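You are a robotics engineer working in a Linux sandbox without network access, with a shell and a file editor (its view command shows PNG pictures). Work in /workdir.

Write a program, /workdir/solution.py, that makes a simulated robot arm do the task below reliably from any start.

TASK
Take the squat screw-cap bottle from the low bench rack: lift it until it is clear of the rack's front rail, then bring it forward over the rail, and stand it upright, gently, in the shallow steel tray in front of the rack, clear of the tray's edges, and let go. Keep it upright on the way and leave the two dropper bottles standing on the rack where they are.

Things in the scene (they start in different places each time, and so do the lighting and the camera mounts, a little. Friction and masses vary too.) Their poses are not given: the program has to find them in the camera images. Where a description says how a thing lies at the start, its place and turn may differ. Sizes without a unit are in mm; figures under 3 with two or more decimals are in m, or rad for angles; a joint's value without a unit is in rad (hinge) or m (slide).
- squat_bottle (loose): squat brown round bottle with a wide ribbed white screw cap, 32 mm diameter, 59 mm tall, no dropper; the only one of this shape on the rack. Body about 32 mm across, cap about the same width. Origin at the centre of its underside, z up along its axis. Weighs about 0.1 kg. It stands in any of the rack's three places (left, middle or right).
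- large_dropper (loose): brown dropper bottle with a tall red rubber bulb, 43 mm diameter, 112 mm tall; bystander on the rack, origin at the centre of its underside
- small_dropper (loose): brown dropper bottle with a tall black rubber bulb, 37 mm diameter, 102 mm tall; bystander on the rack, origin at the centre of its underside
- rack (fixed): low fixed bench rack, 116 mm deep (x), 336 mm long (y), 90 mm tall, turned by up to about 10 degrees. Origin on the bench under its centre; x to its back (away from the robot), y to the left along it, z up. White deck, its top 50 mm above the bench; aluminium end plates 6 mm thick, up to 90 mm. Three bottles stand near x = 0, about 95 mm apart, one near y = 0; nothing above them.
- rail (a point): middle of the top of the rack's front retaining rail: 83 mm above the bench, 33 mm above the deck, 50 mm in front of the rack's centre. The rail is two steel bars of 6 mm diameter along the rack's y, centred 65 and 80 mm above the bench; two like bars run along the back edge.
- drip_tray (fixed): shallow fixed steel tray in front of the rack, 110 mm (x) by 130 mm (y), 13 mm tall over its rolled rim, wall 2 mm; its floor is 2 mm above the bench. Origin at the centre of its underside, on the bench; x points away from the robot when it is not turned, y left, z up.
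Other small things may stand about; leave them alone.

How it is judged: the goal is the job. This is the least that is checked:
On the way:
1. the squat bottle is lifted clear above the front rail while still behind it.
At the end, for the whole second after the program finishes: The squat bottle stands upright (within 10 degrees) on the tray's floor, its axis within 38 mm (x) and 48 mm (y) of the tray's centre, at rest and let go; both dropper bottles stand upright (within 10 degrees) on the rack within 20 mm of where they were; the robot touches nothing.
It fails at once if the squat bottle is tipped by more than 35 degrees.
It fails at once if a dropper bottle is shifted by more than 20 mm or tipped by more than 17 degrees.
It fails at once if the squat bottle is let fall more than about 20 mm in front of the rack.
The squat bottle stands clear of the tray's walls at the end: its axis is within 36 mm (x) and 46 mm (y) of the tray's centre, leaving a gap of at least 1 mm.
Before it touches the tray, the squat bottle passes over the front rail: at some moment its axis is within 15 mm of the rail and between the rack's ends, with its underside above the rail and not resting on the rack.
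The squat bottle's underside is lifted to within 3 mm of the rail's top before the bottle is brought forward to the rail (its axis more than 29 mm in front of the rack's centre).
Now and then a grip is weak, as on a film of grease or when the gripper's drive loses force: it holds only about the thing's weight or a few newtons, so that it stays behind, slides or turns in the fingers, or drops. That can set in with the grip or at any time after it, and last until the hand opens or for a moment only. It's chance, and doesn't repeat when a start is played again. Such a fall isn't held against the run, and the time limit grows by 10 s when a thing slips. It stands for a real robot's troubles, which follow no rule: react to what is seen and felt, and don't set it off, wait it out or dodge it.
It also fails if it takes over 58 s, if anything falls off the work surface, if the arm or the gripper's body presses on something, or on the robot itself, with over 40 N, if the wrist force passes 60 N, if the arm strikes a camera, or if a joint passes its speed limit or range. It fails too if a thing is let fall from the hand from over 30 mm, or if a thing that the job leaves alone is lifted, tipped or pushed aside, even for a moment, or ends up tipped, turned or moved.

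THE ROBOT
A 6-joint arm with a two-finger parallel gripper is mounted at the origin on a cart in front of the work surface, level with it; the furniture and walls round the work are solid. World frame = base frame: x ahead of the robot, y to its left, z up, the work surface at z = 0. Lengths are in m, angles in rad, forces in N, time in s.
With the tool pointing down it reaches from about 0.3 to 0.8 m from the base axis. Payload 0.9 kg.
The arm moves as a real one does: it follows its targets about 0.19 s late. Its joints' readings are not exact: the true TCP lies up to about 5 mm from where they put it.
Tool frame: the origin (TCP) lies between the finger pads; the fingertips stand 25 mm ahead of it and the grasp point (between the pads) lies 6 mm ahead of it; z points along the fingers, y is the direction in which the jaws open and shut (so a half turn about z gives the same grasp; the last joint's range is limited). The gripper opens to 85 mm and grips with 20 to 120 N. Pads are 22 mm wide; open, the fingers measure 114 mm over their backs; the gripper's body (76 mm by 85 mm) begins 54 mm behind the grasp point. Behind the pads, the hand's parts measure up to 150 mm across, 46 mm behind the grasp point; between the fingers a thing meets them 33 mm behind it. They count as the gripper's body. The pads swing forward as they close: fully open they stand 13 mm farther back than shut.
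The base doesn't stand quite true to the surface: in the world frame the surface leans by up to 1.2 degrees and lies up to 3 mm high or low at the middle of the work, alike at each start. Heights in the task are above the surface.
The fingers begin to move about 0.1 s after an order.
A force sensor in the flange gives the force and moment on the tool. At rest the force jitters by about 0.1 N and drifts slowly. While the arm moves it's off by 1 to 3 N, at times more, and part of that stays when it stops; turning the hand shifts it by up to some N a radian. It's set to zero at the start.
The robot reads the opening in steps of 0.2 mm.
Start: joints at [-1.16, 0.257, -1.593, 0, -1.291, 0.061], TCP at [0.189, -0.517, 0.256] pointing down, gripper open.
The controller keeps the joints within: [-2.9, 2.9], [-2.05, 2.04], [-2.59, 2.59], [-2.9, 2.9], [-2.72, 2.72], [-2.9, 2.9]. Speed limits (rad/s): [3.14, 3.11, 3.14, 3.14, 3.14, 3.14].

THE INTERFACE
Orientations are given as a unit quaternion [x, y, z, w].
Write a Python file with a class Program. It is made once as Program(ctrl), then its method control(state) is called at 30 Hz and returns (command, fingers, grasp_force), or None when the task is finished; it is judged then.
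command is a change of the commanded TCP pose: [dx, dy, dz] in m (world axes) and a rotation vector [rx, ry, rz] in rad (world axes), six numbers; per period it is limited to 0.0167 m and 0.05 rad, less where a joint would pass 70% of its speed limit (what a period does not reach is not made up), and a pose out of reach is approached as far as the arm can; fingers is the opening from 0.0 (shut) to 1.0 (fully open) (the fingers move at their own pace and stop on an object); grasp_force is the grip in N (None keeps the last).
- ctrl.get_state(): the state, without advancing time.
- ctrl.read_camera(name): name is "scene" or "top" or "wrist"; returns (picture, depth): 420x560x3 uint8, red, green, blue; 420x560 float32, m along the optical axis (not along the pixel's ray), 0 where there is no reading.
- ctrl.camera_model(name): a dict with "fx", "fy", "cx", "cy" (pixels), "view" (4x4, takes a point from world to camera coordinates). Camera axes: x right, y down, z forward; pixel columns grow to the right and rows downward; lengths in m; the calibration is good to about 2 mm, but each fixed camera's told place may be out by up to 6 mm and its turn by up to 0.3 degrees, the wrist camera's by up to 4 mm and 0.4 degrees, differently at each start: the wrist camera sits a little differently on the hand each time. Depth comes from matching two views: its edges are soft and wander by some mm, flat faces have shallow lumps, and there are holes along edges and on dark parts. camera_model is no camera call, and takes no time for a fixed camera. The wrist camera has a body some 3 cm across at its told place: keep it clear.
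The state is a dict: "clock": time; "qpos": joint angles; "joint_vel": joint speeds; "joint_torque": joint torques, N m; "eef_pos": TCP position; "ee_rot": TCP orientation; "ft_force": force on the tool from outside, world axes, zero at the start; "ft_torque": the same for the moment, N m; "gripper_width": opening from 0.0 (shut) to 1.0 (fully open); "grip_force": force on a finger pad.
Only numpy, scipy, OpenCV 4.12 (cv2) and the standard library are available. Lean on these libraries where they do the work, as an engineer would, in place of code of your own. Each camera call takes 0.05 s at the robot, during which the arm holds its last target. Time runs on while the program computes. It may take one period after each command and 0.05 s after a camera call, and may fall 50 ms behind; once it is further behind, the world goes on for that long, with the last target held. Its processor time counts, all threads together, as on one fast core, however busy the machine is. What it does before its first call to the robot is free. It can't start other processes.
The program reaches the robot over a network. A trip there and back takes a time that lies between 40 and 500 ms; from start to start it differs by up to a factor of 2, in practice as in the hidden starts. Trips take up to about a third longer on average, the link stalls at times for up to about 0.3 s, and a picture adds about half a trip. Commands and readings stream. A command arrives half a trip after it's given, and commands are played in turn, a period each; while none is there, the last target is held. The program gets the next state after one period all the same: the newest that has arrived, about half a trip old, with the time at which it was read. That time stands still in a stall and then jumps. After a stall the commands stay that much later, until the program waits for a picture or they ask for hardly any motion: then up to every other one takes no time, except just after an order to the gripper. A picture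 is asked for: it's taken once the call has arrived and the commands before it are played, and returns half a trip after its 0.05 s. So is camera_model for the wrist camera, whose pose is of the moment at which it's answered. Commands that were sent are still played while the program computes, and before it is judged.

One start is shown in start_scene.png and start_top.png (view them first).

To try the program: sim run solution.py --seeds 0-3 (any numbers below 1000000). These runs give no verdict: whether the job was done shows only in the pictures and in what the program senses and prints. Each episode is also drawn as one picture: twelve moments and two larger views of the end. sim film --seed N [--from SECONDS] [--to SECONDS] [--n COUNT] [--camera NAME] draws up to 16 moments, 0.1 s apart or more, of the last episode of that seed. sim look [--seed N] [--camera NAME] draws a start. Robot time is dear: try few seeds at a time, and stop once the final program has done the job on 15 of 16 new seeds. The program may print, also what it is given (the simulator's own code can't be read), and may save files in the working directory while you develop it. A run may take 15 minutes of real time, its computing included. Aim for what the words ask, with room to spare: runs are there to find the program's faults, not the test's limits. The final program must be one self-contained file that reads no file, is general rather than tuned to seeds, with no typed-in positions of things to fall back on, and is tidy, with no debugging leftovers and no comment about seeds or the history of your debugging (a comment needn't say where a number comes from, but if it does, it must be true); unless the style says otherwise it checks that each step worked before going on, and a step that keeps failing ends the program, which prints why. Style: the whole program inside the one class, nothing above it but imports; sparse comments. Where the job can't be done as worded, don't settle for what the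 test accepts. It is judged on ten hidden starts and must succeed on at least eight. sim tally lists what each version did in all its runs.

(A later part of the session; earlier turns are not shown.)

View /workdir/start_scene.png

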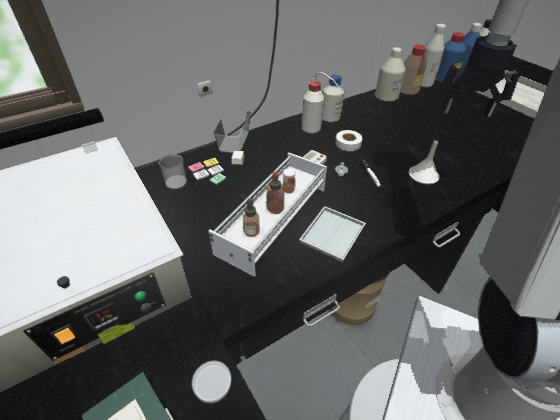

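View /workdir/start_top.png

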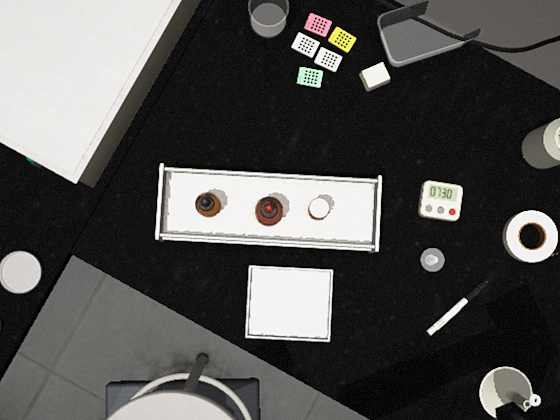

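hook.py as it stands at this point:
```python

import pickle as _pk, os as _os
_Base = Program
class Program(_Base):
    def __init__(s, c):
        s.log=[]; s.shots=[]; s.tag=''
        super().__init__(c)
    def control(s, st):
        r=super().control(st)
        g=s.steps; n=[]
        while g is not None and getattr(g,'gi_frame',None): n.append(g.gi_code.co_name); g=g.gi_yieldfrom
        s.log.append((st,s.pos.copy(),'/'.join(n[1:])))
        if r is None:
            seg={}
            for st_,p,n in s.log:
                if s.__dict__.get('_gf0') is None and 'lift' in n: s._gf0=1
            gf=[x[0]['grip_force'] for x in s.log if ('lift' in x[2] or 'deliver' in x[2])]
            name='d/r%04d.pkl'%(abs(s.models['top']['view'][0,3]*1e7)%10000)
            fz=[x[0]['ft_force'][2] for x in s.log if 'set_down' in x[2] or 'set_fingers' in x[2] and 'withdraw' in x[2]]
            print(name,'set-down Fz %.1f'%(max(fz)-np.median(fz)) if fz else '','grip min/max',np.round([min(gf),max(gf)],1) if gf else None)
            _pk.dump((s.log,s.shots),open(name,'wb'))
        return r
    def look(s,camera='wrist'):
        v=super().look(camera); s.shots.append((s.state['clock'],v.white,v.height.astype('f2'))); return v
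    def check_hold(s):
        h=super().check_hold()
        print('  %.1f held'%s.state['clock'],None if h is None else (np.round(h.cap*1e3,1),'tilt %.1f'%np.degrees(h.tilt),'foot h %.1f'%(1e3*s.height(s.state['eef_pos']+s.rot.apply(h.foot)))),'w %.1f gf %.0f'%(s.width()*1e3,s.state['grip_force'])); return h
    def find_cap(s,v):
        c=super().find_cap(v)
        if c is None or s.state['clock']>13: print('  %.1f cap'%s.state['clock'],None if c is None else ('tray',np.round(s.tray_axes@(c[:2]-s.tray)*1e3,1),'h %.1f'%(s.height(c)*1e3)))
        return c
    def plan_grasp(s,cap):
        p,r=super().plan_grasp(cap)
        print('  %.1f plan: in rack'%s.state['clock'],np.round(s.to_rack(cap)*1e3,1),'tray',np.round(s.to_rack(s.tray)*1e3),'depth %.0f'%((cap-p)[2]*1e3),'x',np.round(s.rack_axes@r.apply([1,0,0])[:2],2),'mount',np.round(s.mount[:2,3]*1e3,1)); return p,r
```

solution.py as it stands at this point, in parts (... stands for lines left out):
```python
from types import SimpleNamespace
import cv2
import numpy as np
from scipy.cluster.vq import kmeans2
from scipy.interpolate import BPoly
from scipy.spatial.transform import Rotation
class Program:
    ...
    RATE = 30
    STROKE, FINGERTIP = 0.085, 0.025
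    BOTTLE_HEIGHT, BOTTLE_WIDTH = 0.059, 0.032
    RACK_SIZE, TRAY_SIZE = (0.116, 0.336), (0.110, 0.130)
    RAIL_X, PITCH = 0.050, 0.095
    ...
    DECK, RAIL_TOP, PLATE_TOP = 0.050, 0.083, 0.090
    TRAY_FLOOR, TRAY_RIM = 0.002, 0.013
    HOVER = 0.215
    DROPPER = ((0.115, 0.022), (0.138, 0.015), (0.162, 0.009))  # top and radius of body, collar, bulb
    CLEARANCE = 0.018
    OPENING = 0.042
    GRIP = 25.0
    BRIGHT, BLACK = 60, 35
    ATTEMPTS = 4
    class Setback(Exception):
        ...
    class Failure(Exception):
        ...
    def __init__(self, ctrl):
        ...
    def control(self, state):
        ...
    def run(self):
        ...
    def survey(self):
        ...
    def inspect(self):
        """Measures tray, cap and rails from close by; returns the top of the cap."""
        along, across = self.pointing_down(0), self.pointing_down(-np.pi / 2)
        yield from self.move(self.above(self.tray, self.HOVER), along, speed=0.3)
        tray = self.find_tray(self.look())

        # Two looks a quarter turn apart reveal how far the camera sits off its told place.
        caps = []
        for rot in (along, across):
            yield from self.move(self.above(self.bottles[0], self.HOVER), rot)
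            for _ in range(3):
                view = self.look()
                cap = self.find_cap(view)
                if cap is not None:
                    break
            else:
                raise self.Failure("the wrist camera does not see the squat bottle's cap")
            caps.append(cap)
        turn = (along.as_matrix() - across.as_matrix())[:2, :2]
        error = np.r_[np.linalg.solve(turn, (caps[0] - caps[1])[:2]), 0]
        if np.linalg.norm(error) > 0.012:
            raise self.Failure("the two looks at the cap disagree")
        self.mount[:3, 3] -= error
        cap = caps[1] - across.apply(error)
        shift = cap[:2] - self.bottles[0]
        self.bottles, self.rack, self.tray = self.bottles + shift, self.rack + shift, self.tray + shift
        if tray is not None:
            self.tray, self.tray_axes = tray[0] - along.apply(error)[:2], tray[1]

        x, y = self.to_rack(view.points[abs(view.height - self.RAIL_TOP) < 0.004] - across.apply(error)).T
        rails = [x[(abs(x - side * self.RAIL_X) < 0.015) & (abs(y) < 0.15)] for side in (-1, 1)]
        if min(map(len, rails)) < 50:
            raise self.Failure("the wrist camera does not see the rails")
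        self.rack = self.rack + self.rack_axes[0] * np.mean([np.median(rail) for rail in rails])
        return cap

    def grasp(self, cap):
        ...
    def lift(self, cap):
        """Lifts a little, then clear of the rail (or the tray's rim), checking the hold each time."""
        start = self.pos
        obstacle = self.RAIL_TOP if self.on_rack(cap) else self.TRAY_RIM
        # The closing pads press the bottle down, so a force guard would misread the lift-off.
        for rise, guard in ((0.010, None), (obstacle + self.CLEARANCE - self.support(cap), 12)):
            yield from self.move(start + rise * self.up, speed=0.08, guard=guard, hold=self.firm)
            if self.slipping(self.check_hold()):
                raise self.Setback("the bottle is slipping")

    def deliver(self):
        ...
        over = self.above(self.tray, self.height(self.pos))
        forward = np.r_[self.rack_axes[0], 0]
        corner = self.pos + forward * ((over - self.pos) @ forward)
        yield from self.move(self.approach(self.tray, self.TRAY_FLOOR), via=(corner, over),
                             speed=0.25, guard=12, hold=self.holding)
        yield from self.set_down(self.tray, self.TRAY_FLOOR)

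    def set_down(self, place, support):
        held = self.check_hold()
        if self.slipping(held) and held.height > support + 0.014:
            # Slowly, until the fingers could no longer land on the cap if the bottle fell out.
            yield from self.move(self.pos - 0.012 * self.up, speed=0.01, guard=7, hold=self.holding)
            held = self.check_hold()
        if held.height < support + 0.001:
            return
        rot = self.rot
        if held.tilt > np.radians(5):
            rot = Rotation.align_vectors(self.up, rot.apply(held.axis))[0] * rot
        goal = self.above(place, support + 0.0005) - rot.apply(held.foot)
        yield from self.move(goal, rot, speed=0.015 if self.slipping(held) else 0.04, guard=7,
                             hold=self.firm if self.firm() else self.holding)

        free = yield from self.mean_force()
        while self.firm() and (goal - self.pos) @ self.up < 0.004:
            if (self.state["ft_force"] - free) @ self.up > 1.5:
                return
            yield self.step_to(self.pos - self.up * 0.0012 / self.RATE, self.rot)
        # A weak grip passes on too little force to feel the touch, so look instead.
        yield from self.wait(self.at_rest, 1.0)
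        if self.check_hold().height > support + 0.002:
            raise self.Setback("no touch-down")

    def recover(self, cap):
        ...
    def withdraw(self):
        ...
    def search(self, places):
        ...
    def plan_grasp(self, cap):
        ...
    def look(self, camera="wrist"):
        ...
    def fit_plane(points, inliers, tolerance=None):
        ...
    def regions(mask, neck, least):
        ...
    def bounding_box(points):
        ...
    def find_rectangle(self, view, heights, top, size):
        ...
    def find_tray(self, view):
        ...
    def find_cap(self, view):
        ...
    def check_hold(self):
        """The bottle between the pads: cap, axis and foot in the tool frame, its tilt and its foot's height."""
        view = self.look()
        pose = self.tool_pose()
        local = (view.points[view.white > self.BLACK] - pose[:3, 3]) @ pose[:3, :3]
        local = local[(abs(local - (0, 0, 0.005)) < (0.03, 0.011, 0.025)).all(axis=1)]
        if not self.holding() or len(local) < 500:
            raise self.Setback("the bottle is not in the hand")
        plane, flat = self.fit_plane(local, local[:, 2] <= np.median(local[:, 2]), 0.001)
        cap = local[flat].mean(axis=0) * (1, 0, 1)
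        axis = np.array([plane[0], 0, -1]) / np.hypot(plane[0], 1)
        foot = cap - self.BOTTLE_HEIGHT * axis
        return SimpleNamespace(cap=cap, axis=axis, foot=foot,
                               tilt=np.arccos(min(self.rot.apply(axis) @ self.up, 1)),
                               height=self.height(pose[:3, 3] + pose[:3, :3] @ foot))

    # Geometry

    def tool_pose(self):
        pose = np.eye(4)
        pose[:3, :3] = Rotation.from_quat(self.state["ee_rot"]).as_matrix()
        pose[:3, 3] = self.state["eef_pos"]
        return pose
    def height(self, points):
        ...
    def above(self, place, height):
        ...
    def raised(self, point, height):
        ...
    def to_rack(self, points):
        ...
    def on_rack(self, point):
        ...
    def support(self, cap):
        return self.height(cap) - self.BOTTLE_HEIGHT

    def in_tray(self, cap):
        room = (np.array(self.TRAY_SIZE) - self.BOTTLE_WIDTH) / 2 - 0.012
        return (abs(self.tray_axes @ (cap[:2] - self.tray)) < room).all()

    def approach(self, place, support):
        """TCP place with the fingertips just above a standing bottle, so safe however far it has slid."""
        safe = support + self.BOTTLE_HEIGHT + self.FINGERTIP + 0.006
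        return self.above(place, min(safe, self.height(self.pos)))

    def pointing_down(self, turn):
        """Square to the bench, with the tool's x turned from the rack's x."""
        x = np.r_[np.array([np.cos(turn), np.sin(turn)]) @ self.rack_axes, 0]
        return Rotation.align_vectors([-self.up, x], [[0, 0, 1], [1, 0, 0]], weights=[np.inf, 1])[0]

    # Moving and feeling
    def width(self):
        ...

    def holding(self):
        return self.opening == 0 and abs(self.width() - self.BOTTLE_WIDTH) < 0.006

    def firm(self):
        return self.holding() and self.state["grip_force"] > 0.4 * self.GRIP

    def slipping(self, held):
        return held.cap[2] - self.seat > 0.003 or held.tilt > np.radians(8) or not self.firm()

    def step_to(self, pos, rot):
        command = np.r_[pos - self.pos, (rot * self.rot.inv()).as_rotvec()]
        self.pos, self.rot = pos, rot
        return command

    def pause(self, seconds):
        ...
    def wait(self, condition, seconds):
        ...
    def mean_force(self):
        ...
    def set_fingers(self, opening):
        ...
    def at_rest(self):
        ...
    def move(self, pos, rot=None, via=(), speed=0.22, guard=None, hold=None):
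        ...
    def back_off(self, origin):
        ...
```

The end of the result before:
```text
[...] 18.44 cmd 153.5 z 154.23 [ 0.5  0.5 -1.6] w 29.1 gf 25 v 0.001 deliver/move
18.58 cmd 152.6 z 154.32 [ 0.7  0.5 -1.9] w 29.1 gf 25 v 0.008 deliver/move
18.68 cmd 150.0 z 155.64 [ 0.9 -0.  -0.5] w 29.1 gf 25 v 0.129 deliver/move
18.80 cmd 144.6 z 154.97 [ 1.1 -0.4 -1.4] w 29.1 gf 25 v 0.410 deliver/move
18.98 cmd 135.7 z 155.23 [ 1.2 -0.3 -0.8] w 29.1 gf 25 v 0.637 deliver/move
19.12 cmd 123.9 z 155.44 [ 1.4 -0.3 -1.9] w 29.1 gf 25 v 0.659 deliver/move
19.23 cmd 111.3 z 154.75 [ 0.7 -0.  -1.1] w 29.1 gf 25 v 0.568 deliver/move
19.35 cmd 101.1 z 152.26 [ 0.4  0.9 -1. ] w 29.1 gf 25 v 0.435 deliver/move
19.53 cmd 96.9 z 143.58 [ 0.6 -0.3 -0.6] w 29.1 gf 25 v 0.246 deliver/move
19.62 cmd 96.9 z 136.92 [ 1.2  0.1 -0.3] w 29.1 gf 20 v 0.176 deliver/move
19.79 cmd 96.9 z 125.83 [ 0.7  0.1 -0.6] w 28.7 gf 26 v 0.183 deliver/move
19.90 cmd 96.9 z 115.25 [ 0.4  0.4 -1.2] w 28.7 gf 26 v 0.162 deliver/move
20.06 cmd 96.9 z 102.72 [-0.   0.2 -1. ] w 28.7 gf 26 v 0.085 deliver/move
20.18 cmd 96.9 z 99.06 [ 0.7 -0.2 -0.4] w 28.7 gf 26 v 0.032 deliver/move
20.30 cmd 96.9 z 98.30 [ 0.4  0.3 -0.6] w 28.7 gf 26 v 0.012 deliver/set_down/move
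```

```bash
cd /workdir; cat > ed.py <<'E'
s=open('solution.py').read()
def rep(a,b):
    global s
    assert s.count(a)==1,(a,s.count(a)); s=s.replace(a,b)
def cut(a,b,new):
    global s
    i=s.index(a); j=s.index(b,i); s=s[:i]+new+s[j:]
cut("    def set_down(self","        if held.height < support + 0.001",'''    def set_down(self, place, support):
        # Slowly past the height at which the fingers would land on the cap if the bottle fell out.
        yield from self.move(self.approach(place, support, -0.005), speed=0.008, guard=7, hold=self.holding)
        held = self.check_hold()
''')
rep("if self.slipping(self.check_hold()):","if self.check_hold().slipping:")
rep("speed=0.015 if self.slipping(held) else","speed=0.015 if held.slipping else")
cut("    def slipping(self","    def step_to","")
cut("    def approach(self","    def pointing_down",'''    def approach(self, place, support, gap=0.005):
        """TCP place with the fingertips at most gap above the cap of a bottle standing there."""
        level = support + self.BOTTLE_HEIGHT + self.FINGERTIP + gap
        return self.above(place, min(level, self.height(self.pos)))

''')
cut('''        """The bottle between the pads:''',"        view = self.look()\n        pose",'''        """The bottle between the pads: axis and foot in the tool frame, tilt, the foot's height, any slip."""
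''')
cut("        return SimpleNamespace(cap=cap, axis","    # Geometry",'''        tilt = np.arccos(min(self.rot.apply(axis) @ self.up, 1))
        slipping = cap[2] - self.seat > 0.003 or tilt > np.radians(8) or not self.firm()
        self.seat = cap[2]
        return SimpleNamespace(axis=axis, foot=foot, tilt=tilt, slipping=slipping,
                               height=self.height(pose[:3, 3] + pose[:3, :3] @ foot))

''')
open('solution.py','w').write(s)
h=open('hook.py').read().replace("np.round(h.cap*1e3,1)","np.round(h.foot*1e3,1)")
open('hook.py','w').write(h)
E
python3 ed.py; cat solution.py hook.py > dev.py; (cat dev.py inj.py; echo "COND='\"set_down\" in n and h<0.0895'; DUR=5") > i3.py;  cat dev.py injA.py > i1.py; sim run i3.py --seeds 22; sim run i1.py --seeds 21; cat solution.py
```

```text
seed 22: ran (26.96 s)
  peaks (forces smoothed over 0.04 s; joint_speed as a share of its limit): {'wrist_N': 25.32, 'joint_speed': 0.39}
  printed:
      10.5 plan: in rack [ 3.2 87. ] tray [-146.   -2.] depth 10 x [ 0. -1.] mount [ 74.7 -13. ]
      15.9 held (array([-1.7, -0. , 49.6]), 'tilt 1.3', 'foot h 59.2') w 30.4 gf 25
      18.1 held (array([-1.5, -0. , 49.6]), 'tilt 1.3', 'foot h 100.8') w 30.4 gf 25
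      inject at 21.2
    Setback at 21.9 s: the bottle has left the fingers
      25.5 cap ('tray', array([0.4, 6.6]), 'h 60.3')
    Done: the bottle stands in the tray
    d/r8210.pkl set-down Fz 26.1 grip min/max [ 0.  24.9]
seed 22 drawn, picture: /workdir/pics/film_35_22.png
1 run
seed 21: ran (44.35 s, 0.07 s of it while the program computed)
  peaks (forces smoothed over 0.04 s; joint_speed as a share of its limit): {'wrist_N': 6.62, 'joint_speed': 0.37}
  printed:
      9.5 plan: in rack [ -4.2 -79.3] tray [-148.    4.] depth 10 x [-0. -1.] mount [ 72.8 -13.4]
      14.3 held (array([ 1.4, -0. , 49.7]), 'tilt 1.3', 'foot h 58.8') w 30.0 gf 25
      inject 15.0
    Setback at 15.0 s: the grip has gone weak
      18.6 held (array([ 1.4, -0. , 49.7]), 'tilt 1.3', 'foot h 79.3') w 30.0 gf 25
      22.2 held (array([ 1.6, -0. , 49.7]), 'tilt 1.4', 'foot h 50.3') w 30.0 gf 25
      25.0 cap ('tray', array([145.3, -82. ]), 'h 108.3')
      25.0 plan: in rack [ -3.7 -79. ] tray [-148.    4.] depth 10 x [-0. -1.] mount [ 72.8 -13.4]
      29.2 held (array([ 1.4, -0. , 49.8]), 'tilt 1.1', 'foot h 58.9') w 30.0 gf 25
      31.1 held (array([ 1.4, -0. , 49.8]), 'tilt 1.1', 'foot h 100.7') w 30.0 gf 25
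      36.0 held (array([ 1.6, -0. , 49.8]), 'tilt 1.2', 'foot h 33.6') w 30.0 gf 25
      42.9 cap ('tray', array([ 0. , -0.1]), 'h 60.4')
    Done: the bottle stands in the tray
    d/r7550.pkl set-down Fz 7.8 grip min/max [21.3 25. ]
seed 21 drawn, picture: /workdir/pics/film_36_21.png
1 run
from types import SimpleNamespace

import cv2
import numpy as np
from scipy.cluster.vq import kmeans2
from scipy.interpolate import BPoly
from scipy.spatial.transform import Rotation


class Program:
    """Moves the squat bottle from the rack, over the front rail, into the tray."""

    RATE = 30
    STROKE, FINGERTIP = 0.085, 0.025
    BOTTLE_HEIGHT, BOTTLE_WIDTH = 0.059, 0.032
    RACK_SIZE, TRAY_SIZE = (0.116, 0.336), (0.110, 0.130)
    RAIL_X, PITCH = 0.050, 0.095
    # Heights above the bench.
    DECK, RAIL_TOP, PLATE_TOP = 0.050, 0.083, 0.090
    TRAY_FLOOR, TRAY_RIM = 0.002, 0.013
    HOVER = 0.215
    DROPPER = ((0.115, 0.022), (0.138, 0.015), (0.162, 0.009))  # top and radius of body, collar, bulb

    CLEARANCE = 0.018
    OPENING = 0.042
    GRIP = 25.0
    BRIGHT, BLACK = 60, 35
    ATTEMPTS = 4

    class Setback(Exception):
        """A step failed, and another attempt may put it right."""

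    class Failure(Exception):
        """The job cannot go on."""

    def __init__(self, ctrl):
        self.ctrl = ctrl
        self.state = ctrl.get_state()
        self.pos = np.array(self.state["eef_pos"], float)
        self.rot = Rotation.from_quat(self.state["ee_rot"])
        self.opening = self.STROKE
        self.bench = np.zeros(3)
        self.models = {name: ctrl.camera_model(name) for name in ("top", "wrist")}
        self.mount = np.linalg.inv(self.models["wrist"]["view"] @ self.tool_pose())
        self.steps = self.run()

    def control(self, state):
        self.state = state
        try:
            return next(self.steps), self.opening / self.STROKE, self.GRIP
        except StopIteration:
            return None
        except (self.Setback, self.Failure) as reason:
            print(f"Stopped: {reason}")
            return None

    # The job

    def run(self):
        self.survey()
        cap = yield from self.inspect()
        for _ in range(self.ATTEMPTS):
            try:
                yield from self.grasp(cap)
                yield from self.lift(cap)
                yield from self.deliver()
            except self.Setback as reason:
                print(f"Setback at {self.state['clock']:.1f} s: {reason}")
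                yield from self.recover(cap)
            yield from self.withdraw()
            cap = yield from self.search([self.pos[:2], self.tray, cap[:2]])
            if self.in_tray(cap):
                print("Done: the bottle stands in the tray")
                return
        raise self.Failure(f"the bottle is not in the tray after {self.ATTEMPTS} attempts")

    def survey(self):
        """Rough places of rack, tray and bottles, from overhead."""
        for _ in range(3):
            view = self.look("top")
            rack = self.find_rectangle(view, (0.025, 0.12), self.RAIL_TOP, self.RACK_SIZE)
            tray = self.find_tray(view)
            if rack is None or tray is None:
                continue
            self.rack, self.rack_axes = rack
            self.tray, self.tray_axes = tray
            x, y = np.moveaxis(self.to_rack(view.points), -1, 0)
            tall = (view.height > self.RAIL_TOP) & (abs(x) < 0.035) & (abs(y) < 0.15)
            if tall.sum() < 200:
                continue
            points, white = view.points[tall][:, :2], view.white[tall]
            places = self.rack + np.outer((-1, 0, 1), self.PITCH * self.rack_axes[1])
            places, label = kmeans2(points, places, minit="matrix")
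            if np.bincount(label, minlength=3).min() > 30:
                # The squat bottle, with its white top, comes first.
                self.bottles = places[np.argsort([-np.median(white[label == k]) for k in range(3)])]
                normal = np.r_[-self.bench[:2], 1]
                self.up = normal / np.linalg.norm(normal)
                return
        raise self.Failure("cannot make out the rack, its three bottles and the tray")

    def inspect(self):
        """Measures tray, cap and rails from close by; returns the top of the cap."""
        along, across = self.pointing_down(0), self.pointing_down(-np.pi / 2)
        yield from self.move(self.above(self.tray, self.HOVER), along, speed=0.3)
        tray = self.find_tray(self.look())

        # Two looks a quarter turn apart reveal how far the camera sits off its told place.
        caps = []
        for rot in (along, across):
            yield from self.move(self.above(self.bottles[0], self.HOVER), rot)
            for _ in range(3):
                view = self.look()
                cap = self.find_cap(view)
                if cap is not None:
                    break
            else:
                raise self.Failure("the wrist camera does not see the squat bottle's cap")
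            caps.append(cap)
        turn = (along.as_matrix() - across.as_matrix())[:2, :2]
        error = np.r_[np.linalg.solve(turn, (caps[0] - caps[1])[:2]), 0]
        if np.linalg.norm(error) > 0.012:
            raise self.Failure("the two looks at the cap disagree")
        self.mount[:3, 3] -= error
        cap = caps[1] - across.apply(error)
        shift = cap[:2] - self.bottles[0]
        self.bottles, self.rack, self.tray = self.bottles + shift, self.rack + shift, self.tray + shift
        if tray is not None:
            self.tray, self.tray_axes = tray[0] - along.apply(error)[:2], tray[1]

        x, y = self.to_rack(view.points[abs(view.height - self.RAIL_TOP) < 0.004] - across.apply(error)).T
        rails = [x[(abs(x - side * self.RAIL_X) < 0.015) & (abs(y) < 0.15)] for side in (-1, 1)]
        if min(map(len, rails)) < 50:
            raise self.Failure("the wrist camera does not see the rails")
        self.rack = self.rack + self.rack_axes[0] * np.mean([np.median(rail) for rail in rails])
        return cap

    def grasp(self, cap):
        pos, rot = self.plan_grasp(cap)
        self.seat = rot.inv().apply(cap - pos)[2]
        self.opening = self.OPENING
        yield from self.move(self.raised(pos, self.HOVER), rot)
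        yield from self.set_fingers(self.OPENING)
        yield from self.move(pos, speed=0.12, guard=10)
        self.opening = 0.0
        yield from self.wait(lambda: self.width() < self.BOTTLE_WIDTH + 0.002, 2.0)
        yield from self.wait(self.firm, 0.5)
        if not self.firm():
            raise self.Setback("no firm grip on the bottle")

    def lift(self, cap):
        """Lifts a little, then clear of the rail (or the tray's rim), checking the hold each time."""
        start = self.pos
        obstacle = self.RAIL_TOP if self.on_rack(cap) else self.TRAY_RIM
        # The closing pads press the bottle down, so a force guard would misread the lift-off.
        for rise, guard in ((0.010, None), (obstacle + self.CLEARANCE - self.support(cap), 12)):
            yield from self.move(start + rise * self.up, speed=0.08, guard=guard, hold=self.firm)
            if self.check_hold().slipping:
                raise self.Setback("the bottle is slipping")

    def deliver(self):
        """Forward over the rail, round to the middle of the tray, and down."""
        over = self.above(self.tray, self.height(self.pos))
        forward = np.r_[self.rack_axes[0], 0]
        corner = self.pos + forward * ((over - self.pos) @ forward)
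        yield from self.move(self.approach(self.tray, self.TRAY_FLOOR), via=(corner, over),
                             speed=0.25, guard=12, hold=self.holding)
        yield from self.set_down(self.tray, self.TRAY_FLOOR)

    def set_down(self, place, support):
        # Slowly past the height at which the fingers would land on the cap if the bottle fell out.
        yield from self.move(self.approach(place, support, -0.005), speed=0.008, guard=7, hold=self.holding)
        held = self.check_hold()
        if held.height < support + 0.001:
            return
        rot = self.rot
        if held.tilt > np.radians(5):
            rot = Rotation.align_vectors(self.up, rot.apply(held.axis))[0] * rot
        goal = self.above(place, support + 0.0005) - rot.apply(held.foot)
        yield from self.move(goal, rot, speed=0.015 if held.slipping else 0.04, guard=7,
                             hold=self.firm if self.firm() else self.holding)

        free = yield from self.mean_force()
        while self.firm() and (goal - self.pos) @ self.up < 0.004:
            if (self.state["ft_force"] - free) @ self.up > 1.5:
                return
            yield self.step_to(self.pos - self.up * 0.0012 / self.RATE, self.rot)
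        # A weak grip passes on too little force to feel the touch, so look instead.
        yield from self.wait(self.at_rest, 1.0)
        if self.check_hold().height > support + 0.002:
            raise self.Setback("no touch-down")

    def recover(self, cap):
        """If the bottle is still in the hand, stands it where it came from or, once under way, in the tray."""
        for _ in range(3):
            if not self.holding():
                return
            try:
                for place, support in ((cap[:2], self.support(cap)), (self.tray, self.TRAY_FLOOR)):
                    if np.linalg.norm(self.pos[:2] - place) < 0.02:
                        yield from self.move(self.approach(place, support), speed=0.12, hold=self.holding)
                        yield from self.set_down(place, support)
                        return
                yield from self.wait(self.at_rest, 2.0)
                rise = max(self.RAIL_TOP + self.CLEARANCE - self.check_hold().height, 0)
                yield from self.move(self.pos + rise * self.up, speed=0.08, hold=self.holding)
                yield from self.deliver()
                return
            except self.Setback as reason:
                print(f"Setback at {self.state['clock']:.1f} s: {reason}")
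        if self.holding():
            raise self.Failure("cannot set the bottle down")

    def withdraw(self):
        yield from self.set_fingers(self.OPENING)
        yield from self.move(self.raised(self.pos, self.HOVER), speed=0.15)

    def search(self, places):
        """Top of the cap of the standing bottle, seen from straight above it."""
        for place in places:
            for _ in range(2):
                yield from self.move(self.above(place, self.HOVER))
                cap = self.find_cap(self.look())
                if cap is None:
                    break
                if np.linalg.norm(cap[:2] - place) < 0.03:
                    return cap
                place = cap[:2]
        raise self.Failure("the bottle is not standing anywhere in sight; it may have fallen over")

    def plan_grasp(self, cap):
        """The deepest grasp that leaves room round the hand, with the jaws across the rack if possible."""
        x, y = np.linspace(-0.058, 0.058, 25), np.linspace(-0.168, 0.168, 85)
        edges = [(side * self.RAIL_X, v, self.RAIL_TOP, 0.003) for side in (-1, 1) for v in y]
        edges += [(u, side * 0.165, self.PLATE_TOP, 0.003) for side in (-1, 1) for u in x]
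        edges += [(*self.to_rack(bottle), *part) for bottle in self.bottles[1:] for part in self.DROPPER]
        edges = np.array(edges)
        tops = np.array([self.above(self.rack + e[:2] @ self.rack_axes, e[2]) for e in edges])
        half = self.OPENING / 2
        # Fingers, links, knuckles, body, camera: middle and half size in tool x and y, and reach in tool z.
        parts = [((0, 0), (0.011, half + 0.0145), self.FINGERTIP),
                 ((0, 0), (0.020, half + 0.033), -0.008),
                 ((0, 0), (0.020, 0.075), -0.025),
                 ((0, 0), (0.040, 0.045), -0.045),
                 (self.mount[:2, 3], (0.025, 0.025), self.mount[2, 3] + 0.025)]
        for turn in (0, 15, -15, 30, 45, 60, 75, 90, 105, 120, 135, 150):
            rot = self.pointing_down(np.radians(turn - 90))
            for depth in (0.010, 0.0, -0.005):
                pos = cap - depth * self.up
                local = rot.inv().apply(tops - pos)
                room = np.inf
                for middle, size, lowest in parts:
                    aside = np.linalg.norm(np.maximum(abs(local[:, :2] - middle) - size, 0), axis=1)
                    room = min(room, np.maximum(aside - edges[:, 3], local[:, 2] - lowest).min())
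                if room > 0.003:
                    return pos, rot
        raise self.Failure("there is no room for the hand round the bottle")

    # Seeing

    def look(self, camera="wrist"):
        """Takes a picture with the arm at rest, and refits the bench plane to it."""
        picture, depth = self.ctrl.read_camera(camera)
        self.state = self.ctrl.get_state()
        model = self.models[camera]
        pose = self.tool_pose() @ self.mount if camera == "wrist" else np.linalg.inv(model["view"])
        v, u = np.indices(depth.shape)
        rays = np.dstack([(u - model["cx"]) / model["fx"], (v - model["cy"]) / model["fy"], np.ones(u.shape)])
        rays = rays @ pose[:3, :3].T
        points = pose[:3, 3] + rays * np.where(depth > 0, depth, np.nan)[..., None]
        white = cv2.medianBlur(picture.min(axis=2), 3)
        bench = points[(abs(self.height(points)) < 0.025) & (white < self.BRIGHT)][::10]
        if len(bench) > 300:
            self.bench = self.fit_plane(bench, np.ones(len(bench), bool))[0]
        return SimpleNamespace(eye=pose[:3, 3], rays=rays, points=points, white=white, height=self.height(points))

    @staticmethod
    def fit_plane(points, inliers, tolerance=None):
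        """Robust fit of z = ax + by + c; returns (a, b, c) and the inliers."""
        design = np.c_[points[:, :2], np.ones(len(points))]
        for _ in range(6):
            plane = np.linalg.lstsq(design[inliers], points[inliers, 2], rcond=None)[0]
            miss = abs(points[:, 2] - design @ plane)
            inliers = miss <= (tolerance or 3 * np.median(miss))
        return plane, inliers

    @staticmethod
    def regions(mask, neck, least):
        """Connected parts of at least this many pixels, after removing what is narrower than neck."""
        kernel = cv2.getStructuringElement(cv2.MORPH_ELLIPSE, (neck, neck))
        mask = cv2.morphologyEx(mask.astype(np.uint8), cv2.MORPH_OPEN, kernel)
        count, labels, stats, _ = cv2.connectedComponentsWithStats(mask)
        return [labels == i for i in range(1, count) if stats[i, cv2.CC_STAT_AREA] >= least]

    @staticmethod
    def bounding_box(points):
        middle, sides, angle = cv2.minAreaRect(points[:, :2].astype(np.float32) * 1000)
        return np.array(middle) / 1000, np.array(sides) / 1000, angle

    def find_rectangle(self, view, heights, top, size):
        """Middle and axes (away from the robot, left) of a bright rectangle whose outline is at height top."""
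        level = ~((view.height < heights[0]) | (view.height > heights[1]))
        # Stricter passes part it from anything that it touches in the picture.
        for bright, neck in ((self.BRIGHT, 5), (self.BRIGHT, 15), (2 * self.BRIGHT, 15)):
            for region in self.regions((view.white > bright) & level, neck, 2500):
                rays = view.rays[region]
                reach = (top - self.height(view.eye)) / (rays @ np.r_[-self.bench[:2], 1])
                middle, sides, angle = self.bounding_box(view.eye + rays * reach[:, None])
                if all(0.85 * true < seen < true + 0.016 for seen, true in zip(sorted(sides), size)):
                    yaw = np.radians((angle + 45) % 90 - 45)
                    return middle, np.array([[np.cos(yaw), np.sin(yaw)], [-np.sin(yaw), np.cos(yaw)]])
        return None

    def find_tray(self, view):
        return self.find_rectangle(view, (-0.025, 0.025), self.TRAY_RIM, self.TRAY_SIZE)

    def find_cap(self, view):
        """Middle of a level white disc, one bottle's height above the deck, the tray or the bench."""
        for support in (self.DECK, self.TRAY_FLOOR / 2):
            band = (abs(view.height - support - self.BOTTLE_HEIGHT) < 0.004) & (view.white > self.BLACK)
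            for region in self.regions(band, 3, 300):
                points = view.points[region]
                sides = self.bounding_box(points)[1]
                middle = points[:, :2].mean(axis=0)
                solid = (np.linalg.norm(points[:, :2] - middle, axis=1) < 0.008).mean() > 0.15
                if solid and np.allclose(sides, self.BOTTLE_WIDTH - 0.002, atol=0.006):
                    return np.r_[middle, np.median(points[:, 2])]
        return None

    def check_hold(self):
        """The bottle between the pads: axis and foot in the tool frame, tilt, the foot's height, any slip."""
        view = self.look()
        pose = self.tool_pose()
        local = (view.points[view.white > self.BLACK] - pose[:3, 3]) @ pose[:3, :3]
        local = local[(abs(local - (0, 0, 0.005)) < (0.03, 0.011, 0.025)).all(axis=1)]
        if not self.holding() or len(local) < 500:
            raise self.Setback("the bottle is not in the hand")
        plane, flat = self.fit_plane(local, local[:, 2] <= np.median(local[:, 2]), 0.001)
        cap = local[flat].mean(axis=0) * (1, 0, 1)
        axis = np.array([plane[0], 0, -1]) / np.hypot(plane[0], 1)
        foot = cap - self.BOTTLE_HEIGHT * axis
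        tilt = np.arccos(min(self.rot.apply(axis) @ self.up, 1))
        slipping = cap[2] - self.seat > 0.003 or tilt > np.radians(8) or not self.firm()
        self.seat = cap[2]
        return SimpleNamespace(axis=axis, foot=foot, tilt=tilt, slipping=slipping,
                               height=self.height(pose[:3, 3] + pose[:3, :3] @ foot))

    # Geometry

    def tool_pose(self):
        pose = np.eye(4)
        pose[:3, :3] = Rotation.from_quat(self.state["ee_rot"]).as_matrix()
        pose[:3, 3] = self.state["eef_pos"]
        return pose

    def height(self, points):
        return points[..., 2] - points[..., :2] @ self.bench[:2] - self.bench[2]

    def above(self, place, height):
        return np.r_[place, place @ self.bench[:2] + self.bench[2] + height]

    def raised(self, point, height):
        return point + self.up * (height - self.height(point))

    def to_rack(self, points):
        return (points[..., :2] - self.rack) @ self.rack_axes.T

    def on_rack(self, point):
        return self.to_rack(point)[0] > -self.RAIL_X

    def support(self, cap):
        return self.height(cap) - self.BOTTLE_HEIGHT

    def in_tray(self, cap):
        room = (np.array(self.TRAY_SIZE) - self.BOTTLE_WIDTH) / 2 - 0.012
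        return (abs(self.tray_axes @ (cap[:2] - self.tray)) < room).all()

    def approach(self, place, support, gap=0.005):
        """TCP place with the fingertips at most gap above the cap of a bottle standing there."""
        level = support + self.BOTTLE_HEIGHT + self.FINGERTIP + gap
        return self.above(place, min(level, self.height(self.pos)))

    def pointing_down(self, turn):
        """Square to the bench, with the tool's x turned from the rack's x."""
        x = np.r_[np.array([np.cos(turn), np.sin(turn)]) @ self.rack_axes, 0]
        return Rotation.align_vectors([-self.up, x], [[0, 0, 1], [1, 0, 0]], weights=[np.inf, 1])[0]

    # Moving and feeling

    def width(self):
        return self.state["gripper_width"] * self.STROKE

    def holding(self):
        return self.opening == 0 and abs(self.width() - self.BOTTLE_WIDTH) < 0.006

    def firm(self):
        return self.holding() and self.state["grip_force"] > 0.4 * self.GRIP

    def step_to(self, pos, rot):
        command = np.r_[pos - self.pos, (rot * self.rot.inv()).as_rotvec()]
        self.pos, self.rot = pos, rot
        return command

    def pause(self, seconds):
        for _ in range(round(seconds * self.RATE)):
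            yield np.zeros(6)

    def wait(self, condition, seconds):
        for _ in range(round(seconds * self.RATE)):
            if condition():
                return True
            yield np.zeros(6)
        return False

    def mean_force(self):
        forces = []
        for command in self.pause(0.15):
            yield command
            forces.append(self.state["ft_force"])
        return np.mean(forces, axis=0)

    def set_fingers(self, opening):
        self.opening = opening
        if not (yield from self.wait(lambda: abs(self.width() - opening) < 0.002, 3.0)):
            raise self.Failure("the fingers do not reach their opening")

    def at_rest(self):
        return (np.linalg.norm(self.state["eef_pos"] - self.pos) < 0.002
                and abs(np.asarray(self.state["joint_vel"])).max() < 0.012)

    def move(self, pos, rot=None, via=(), speed=0.22, guard=None, hold=None):
        """Smooth move, curved towards the via points, while hold() is true and the force changes less than guard."""
        start, start_rot = self.pos, self.rot
        corners = np.array([start, *via, pos])
        path = BPoly(corners[:, None], [0, 1])
        turn = np.zeros(3) if rot is None else (rot * start_rot.inv()).as_rotvec()
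        length = np.linalg.norm(np.diff(corners, axis=0), axis=1).sum()
        seconds = max(1.5 * length / speed, np.sqrt(10 * length), 1.15 * np.linalg.norm(turn))
        count = int(seconds * self.RATE) + 1
        free = np.array(self.state["ft_force"])
        for i in range(1, count + 3 * self.RATE):
            t = min(i / count, 1)
            s = t * t * (3 - 2 * t)
            yield self.step_to(path(s), Rotation.from_rotvec(s * turn) * start_rot)
            if hold and not hold():
                raise self.Setback("the grip has gone weak" if self.holding() else "the bottle has left the fingers")
            if guard and np.linalg.norm(self.state["ft_force"] - free) > guard:
                yield from self.back_off(start)
                raise self.Setback("unexpected contact")
            if t == 1 and self.at_rest():
                return
        raise self.Failure("the arm does not reach its target")

    def back_off(self, origin):
        touch = np.array(self.state["eef_pos"])
        back = origin - touch
        goal = touch + back * min(1, 0.004 / max(np.linalg.norm(back), 1e-6))
        for point in np.linspace(self.pos, goal, int(np.linalg.norm(goal - self.pos) / 0.008) + 2)[1:]:
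            yield self.step_to(point, self.rot)
```

```bash
cd /workdir; python3 - <<'E'
s=open('solution.py').read()
def rep(a,b):
    global s
    assert s.count(a)==1,a; s=s.replace(a,b)
rep('''    def pause(self, seconds):
        for _ in range(round(seconds * self.RATE)):
            yield np.zeros(6)

''','')
rep('''        for command in self.pause(0.15):
            yield command
''','''        for _ in range(5):
            yield np.zeros(6)
''')
rep('''            if condition():
                return True
            yield np.zeros(6)
''','''            if condition():
                return True
            yield np.zeros(6)
''')
rep('''        self.bench = np.zeros(3)
''','''        self.bench = np.zeros(3)
        self.up = self.rack = self.rack_axes = self.tray = self.tray_axes = self.bottles = None
        self.seat = None  # tool z of the held bottle's cap when last seen
''')
rep('''        # Stricter passes part it from anything that it touches in the picture.''','''        # The stricter passes separate it from anything it touches in the picture.''')
open('solution.py','w').write(s)
E
sim run solution.py --seeds 100-107; sim look --seed 100 --camera top
```

```text
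seed 100: ran (33.93 s)
  peaks (forces smoothed over 0.04 s; joint_speed as a share of its limit): {'wrist_N': 7.98, 'joint_speed': 0.39}
  printed:
    Done: the bottle stands in the tray
seed 101: ran (33.09 s, 0.05 s of it while the program computed)
  peaks (forces smoothed over 0.04 s; joint_speed as a share of its limit): {'wrist_N': 7.93, 'joint_speed': 0.39}
  printed:
    Done: the bottle stands in the tray
seed 102: ran (29.52 s)
  peaks (forces smoothed over 0.04 s; joint_speed as a share of its limit): {'wrist_N': 6.41, 'joint_speed': 0.39}
  printed:
    Done: the bottle stands in the tray
seed 103: ran (33.07 s, 0.05 s of it while the program computed)
  peaks (forces smoothed over 0.04 s; joint_speed as a share of its limit): {'wrist_N': 8.66, 'joint_speed': 0.38}
  printed:
    Done: the bottle stands in the tray
seed 104: ran (29.42 s)
  peaks (forces smoothed over 0.04 s; joint_speed as a share of its limit): {'wrist_N': 7.95, 'joint_speed': 0.39}
  printed:
    Done: the bottle stands in the tray
seed 105: ran (31.39 s, 0.05 s of it while the program computed)
  peaks (forces smoothed over 0.04 s; joint_speed as a share of its limit): {'wrist_N': 8.17, 'joint_speed': 0.39}
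  printed:
    Done: the bottle stands in the tray
seed 106: ran (29.33 s)
  peaks (forces smoothed over 0.04 s; joint_speed as a share of its limit): {'wrist_N': 7.2, 'joint_speed': 0.39}
  printed:
    Done: the bottle stands in the tray
seed 107: ran (29.03 s)
  peaks (forces smoothed over 0.04 s; joint_speed as a share of its limit): {'wrist_N': 8.91, 'joint_speed': 0.39}
  printed:
    Done: the bottle stands in the tray
seed 100 drawn, picture: /workdir/pics/film_44_100.png
seed 101 drawn, picture: /workdir/pics/film_44_101.png
seed 102 drawn, picture: /workdir/pics/film_44_102.png
seed 103 drawn, picture: /workdir/pics/film_44_103.png
seed 104 drawn, picture: /workdir/pics/film_44_104.png
seed 105 drawn, picture: /workdir/pics/film_44_105.png
seed 106 drawn, picture: /workdir/pics/film_44_106.png
seed 107 drawn, picture: /workdir/pics/film_44_107.png
8 run
picture: /workdir/pics/look_1.png
```

```bash
cd /workdir; sim run solution.py --seeds 108-115; for s in $(seq 100 115); do cp $(sim look --seed $s --camera top | sed 's/picture: //') d/start_$s.png; done
cat > cmp.py <<'E'
import cv2,glob,numpy as np
for half in (0,1):
    t=[]
    for s in range(100+8*half,108+8*half):
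        f=cv2.imread(glob.glob(f'pics/film_*_{s}.png')[0]); a=cv2.resize(cv2.imread(f'd/start_{s}.png'),(600,450)); b=f[-450:,600:]
        c=lambda i:i[60:330,130:460]
        t.append(np.hstack([c(a),c(b),cv2.resize(f[-450:,:600],(360,270))]))
    cv2.imwrite(f'd/cmp{half}.png',np.vstack([np.hstack(t[i:i+2]) for i in range(0,8,2)]))
E
python3 cmp.py
```

View /workdir/d/cmp0.png

View /workdir/d/cmp1.png

```text
seed 108: ran (31.27 s, 0.06 s of it while the program computed)
  peaks (forces smoothed over 0.04 s; joint_speed as a share of its limit): {'wrist_N': 9.51, 'joint_speed': 0.39}
  printed:
    Done: the bottle stands in the tray
seed 109: ran (31.46 s)
  peaks (forces smoothed over 0.04 s; joint_speed as a share of its limit): {'wrist_N': 8.06, 'joint_speed': 0.38}
  printed:
    Done: the bottle stands in the tray
seed 110: ran (29.39 s, 0.06 s of it while the program computed)
  peaks (forces smoothed over 0.04 s; joint_speed as a share of its limit): {'wrist_N': 8.73, 'joint_speed': 0.39}
  printed:
    Done: the bottle stands in the tray
seed 111: ran (30.22 s)
  peaks (forces smoothed over 0.04 s; joint_speed as a share of its limit): {'wrist_N': 7.72, 'joint_speed': 0.39}
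  printed:
    Done: the bottle stands in the tray
seed 112: ran (31.76 s)
  peaks (forces smoothed over 0.04 s; joint_speed as a share of its limit): {'wrist_N': 9.24, 'joint_speed': 0.39}
  printed:
    Done: the bottle stands in the tray
seed 113: ran (30.89 s, 0.12 s of it while the program computed)
  peaks (forces smoothed over 0.04 s; joint_speed as a share of its limit): {'wrist_N': 7.69, 'joint_speed': 0.39}
  printed:
    Done: the bottle stands in the tray
seed 114: ran (32.82 s)
  peaks (forces smoothed over 0.04 s; joint_speed as a share of its limit): {'wrist_N': 9.19, 'joint_speed': 0.39}
  printed:
    Done: the bottle stands in the tray
seed 115: ran (40.38 s, 0.05 s of it while the program computed)
  peaks (forces smoothed over 0.04 s; joint_speed as a share of its limit): {'wrist_N': 8.24, 'joint_speed': 0.39}
  printed:
    Setback at 14.4 s: the grip has gone weak
    Done: the bottle stands in the tray
seed 108 drawn, picture: /workdir/pics/film_52_108.png
seed 109 drawn, picture: /workdir/pics/film_52_109.png
seed 110 drawn, picture: /workdir/pics/film_52_110.png
seed 111 drawn, picture: /workdir/pics/film_52_111.png
seed 112 drawn, picture: /workdir/pics/film_52_112.png
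seed 113 drawn, picture: /workdir/pics/film_52_113.png
seed 114 drawn, picture: /workdir/pics/film_52_114.png
seed 115 drawn, picture: /workdir/pics/film_52_115.png
8 run
```

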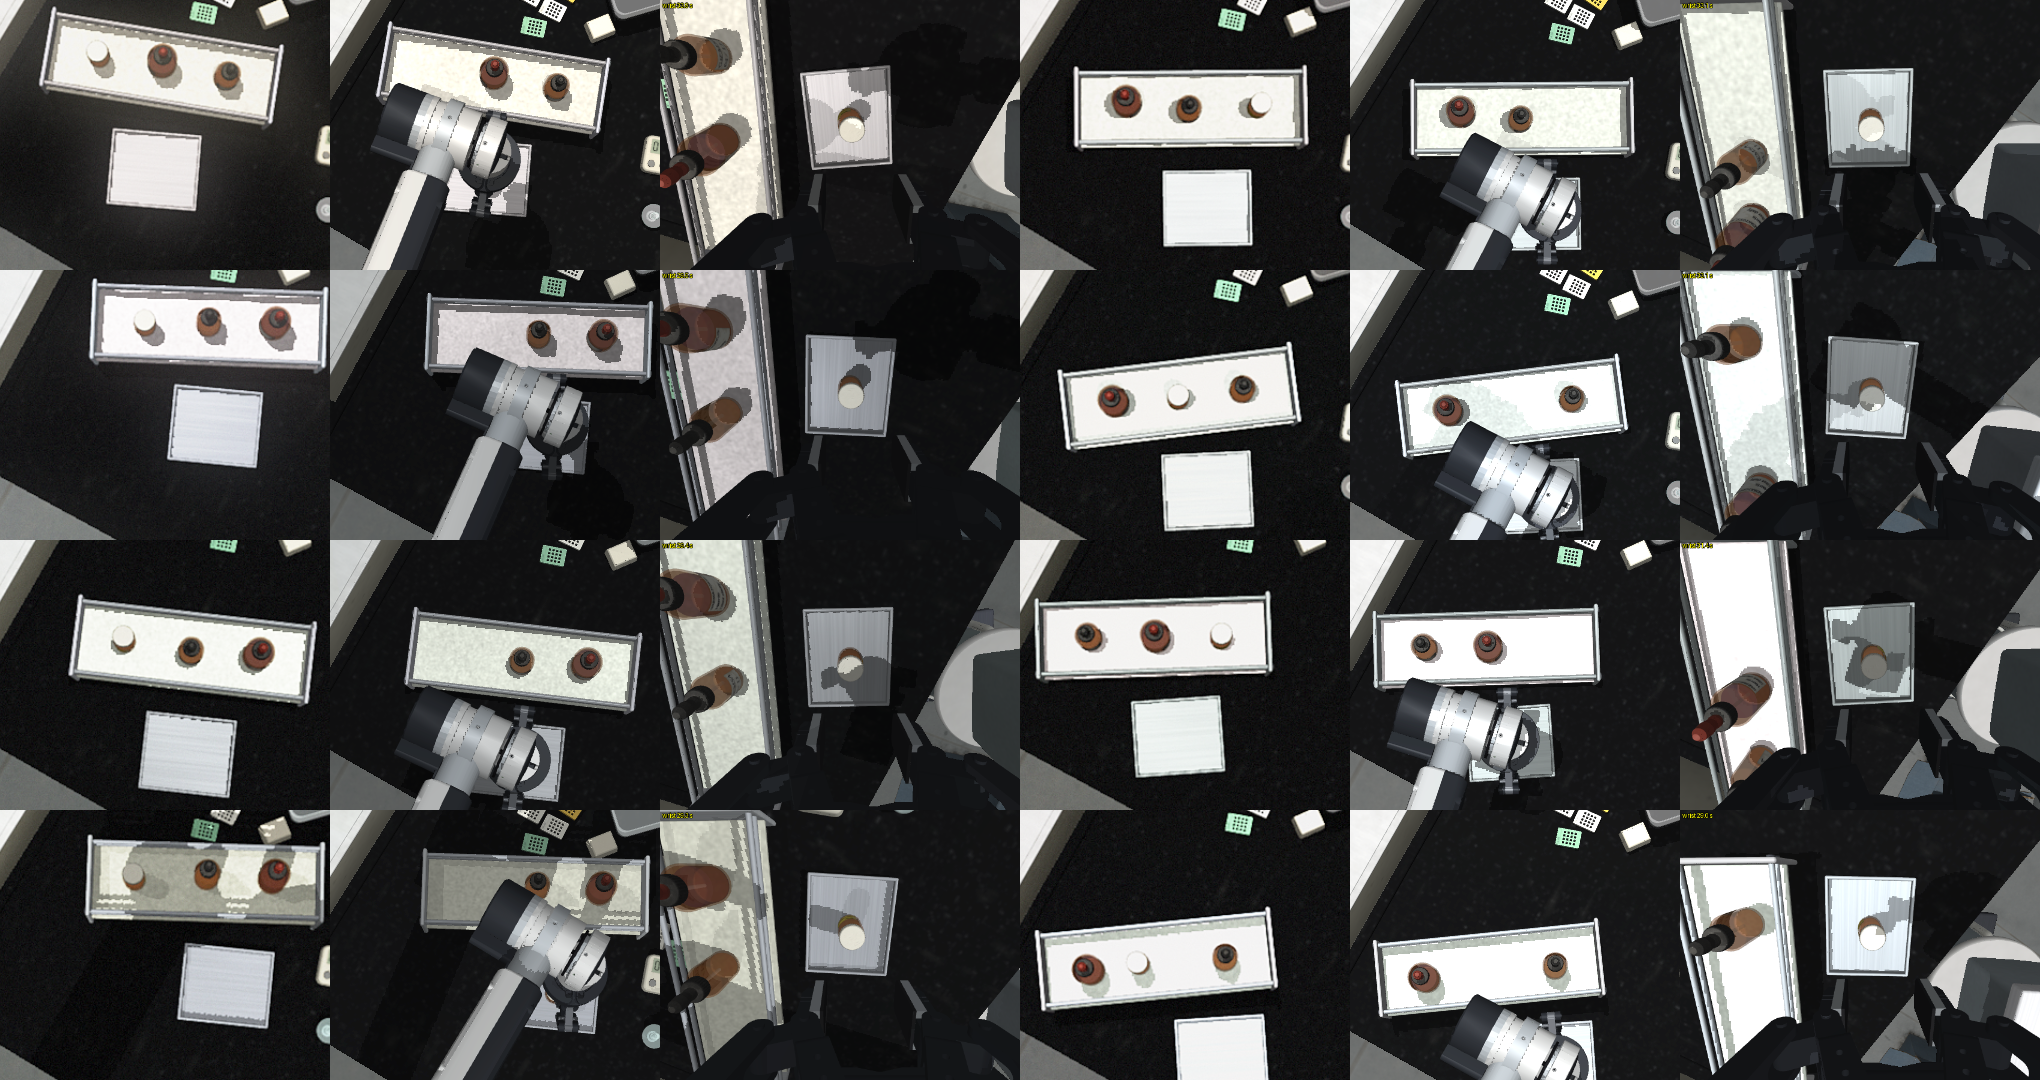

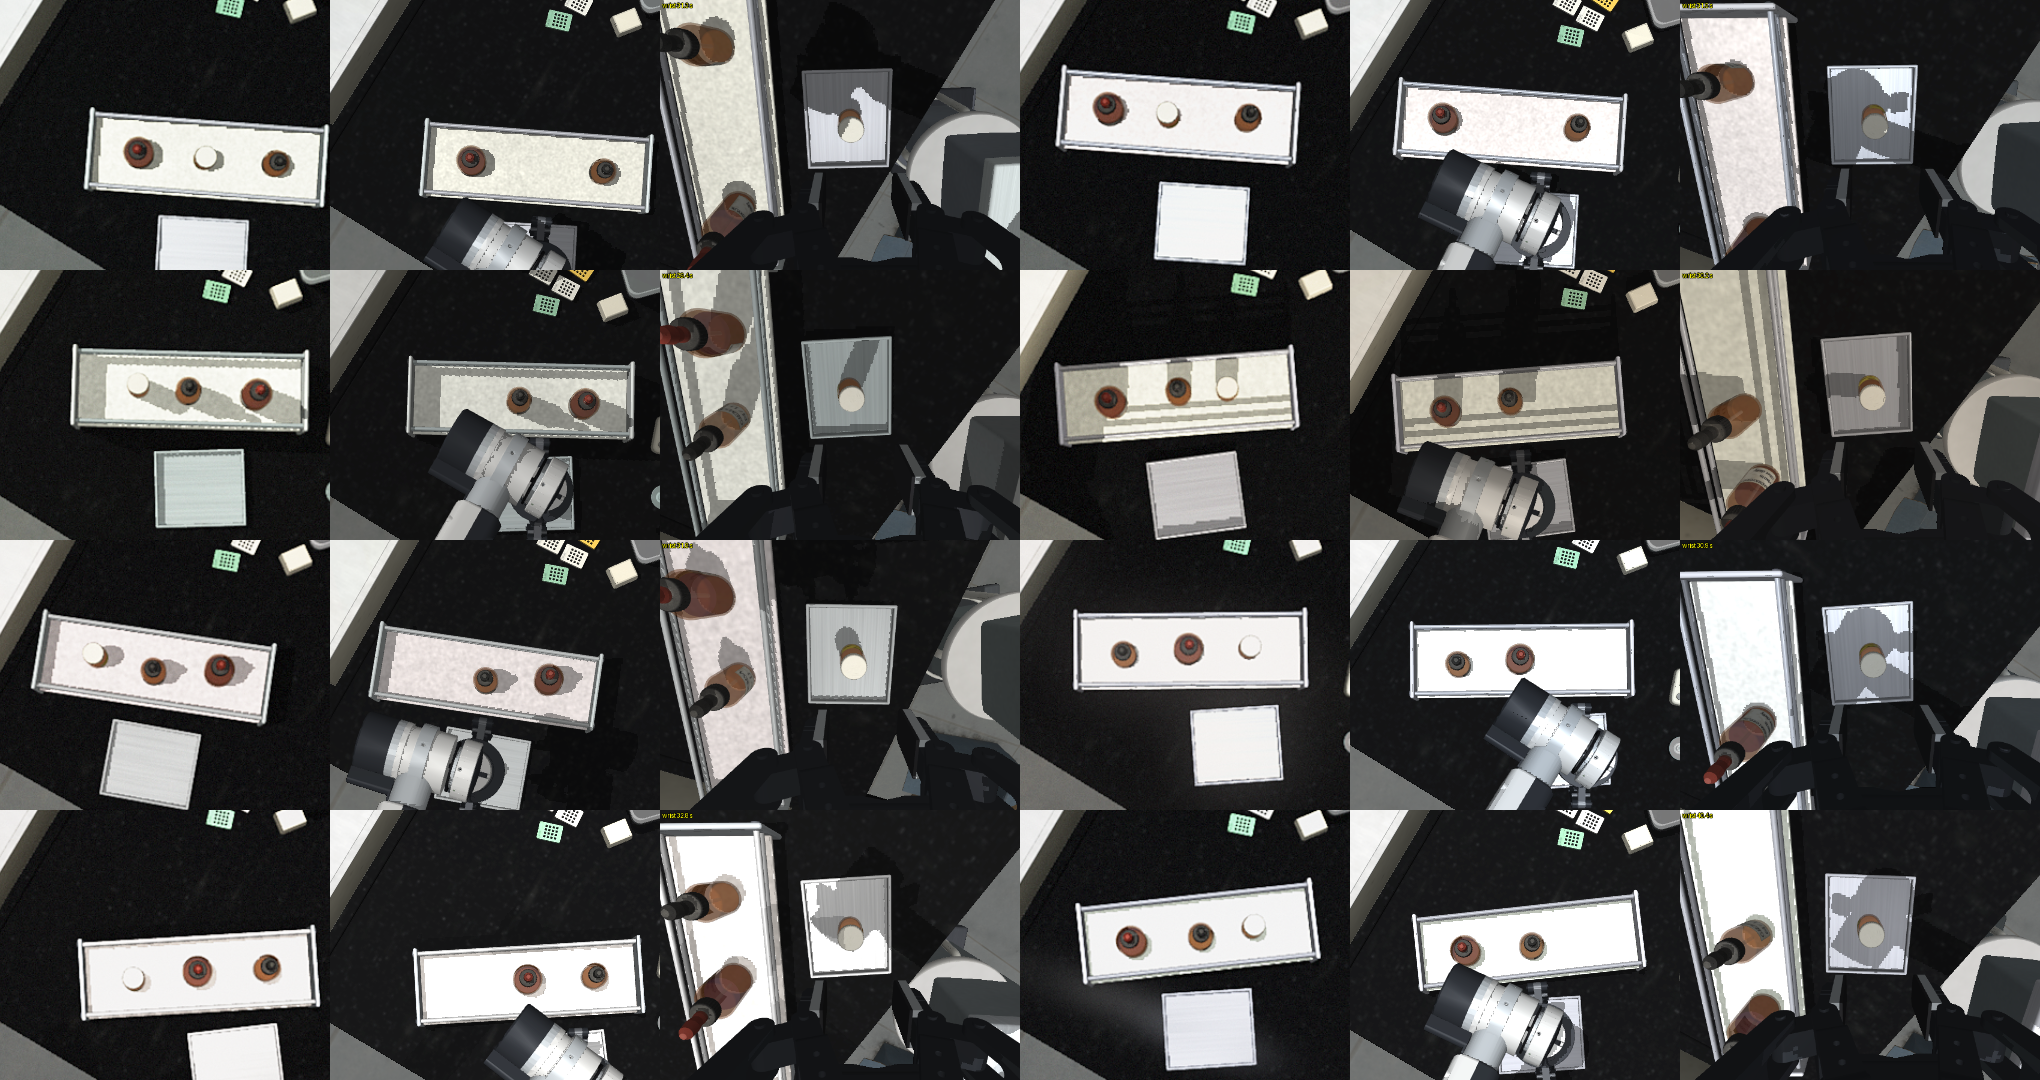

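```bash
cd /workdir; sim tally | tail -30; rm -rf d __pycache__ cap.py ex.py v.py v2.py p1.py p2.py ed.py off.py tr.py cmp.py hook.py dev.py inj*.py i[1-4].py; ls; python3 -c "import ast;print([type(n).__name__ for n in ast.parse(open('solution.py').read()).body])"
```

```text
versions 1-3: 13 runs
version 4, dev.py: 8 runs, on seeds 0-7; peak wrist force 10 N, highest fall 0 mm, largest shift of a thing to be left alone 0 mm
version 5, i1.py: 1 runs, on seeds 10; peak wrist force 8 N, highest fall 29 mm, largest shift of a thing to be left alone 0 mm
version 6, i2.py: 1 runs, on seeds 11; peak wrist force 8 N, highest fall 57 mm, largest shift of a thing to be left alone 0 mm
version 7, i3.py: 1 runs, on seeds 12; peak wrist force 8 N, highest fall 51 mm, largest shift of a thing to be left alone 0 mm
version 8, i4.py: 1 runs, on seeds 13; peak wrist force 0 N, highest fall 0 mm, largest shift of a thing to be left alone 0 mm
version 9, dev.py: 6 runs, on seeds 13-18; peak wrist force 10 N, highest fall 0 mm, largest shift of a thing to be left alone 0 mm
version 10, i1.py: 1 runs, on seeds 20; peak wrist force 10 N, highest fall 0 mm, largest shift of a thing to be left alone 0 mm
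version 11, i2.py: 1 runs, on seeds 3; peak wrist force 8 N, highest fall 0 mm, largest shift of a thing to be left alone 0 mm
version 12, i3.py: 1 runs, on seeds 22; peak wrist force 46 N, highest fall 22 mm, largest shift of a thing to be left alone 0 mm
version 13, i3.py: 1 runs, on seeds 22; peak wrist force 25 N, highest fall 28 mm, largest shift of a thing to be left alone 0 mm
version 14, i1.py: 1 runs, on seeds 21; peak wrist force 7 N, highest fall 0 mm, largest shift of a thing to be left alone 0 mm
version 15, solution.py as it stands: 16 runs, on seeds 100-115; peak wrist force 10 N, highest fall 0 mm, largest shift of a thing to be left alone 0 mm
pics
solution.py
start_scene.png
start_top.png
['ImportFrom', 'Import', 'Import', 'ImportFrom', 'ImportFrom', 'ImportFrom', 'ClassDef']
```

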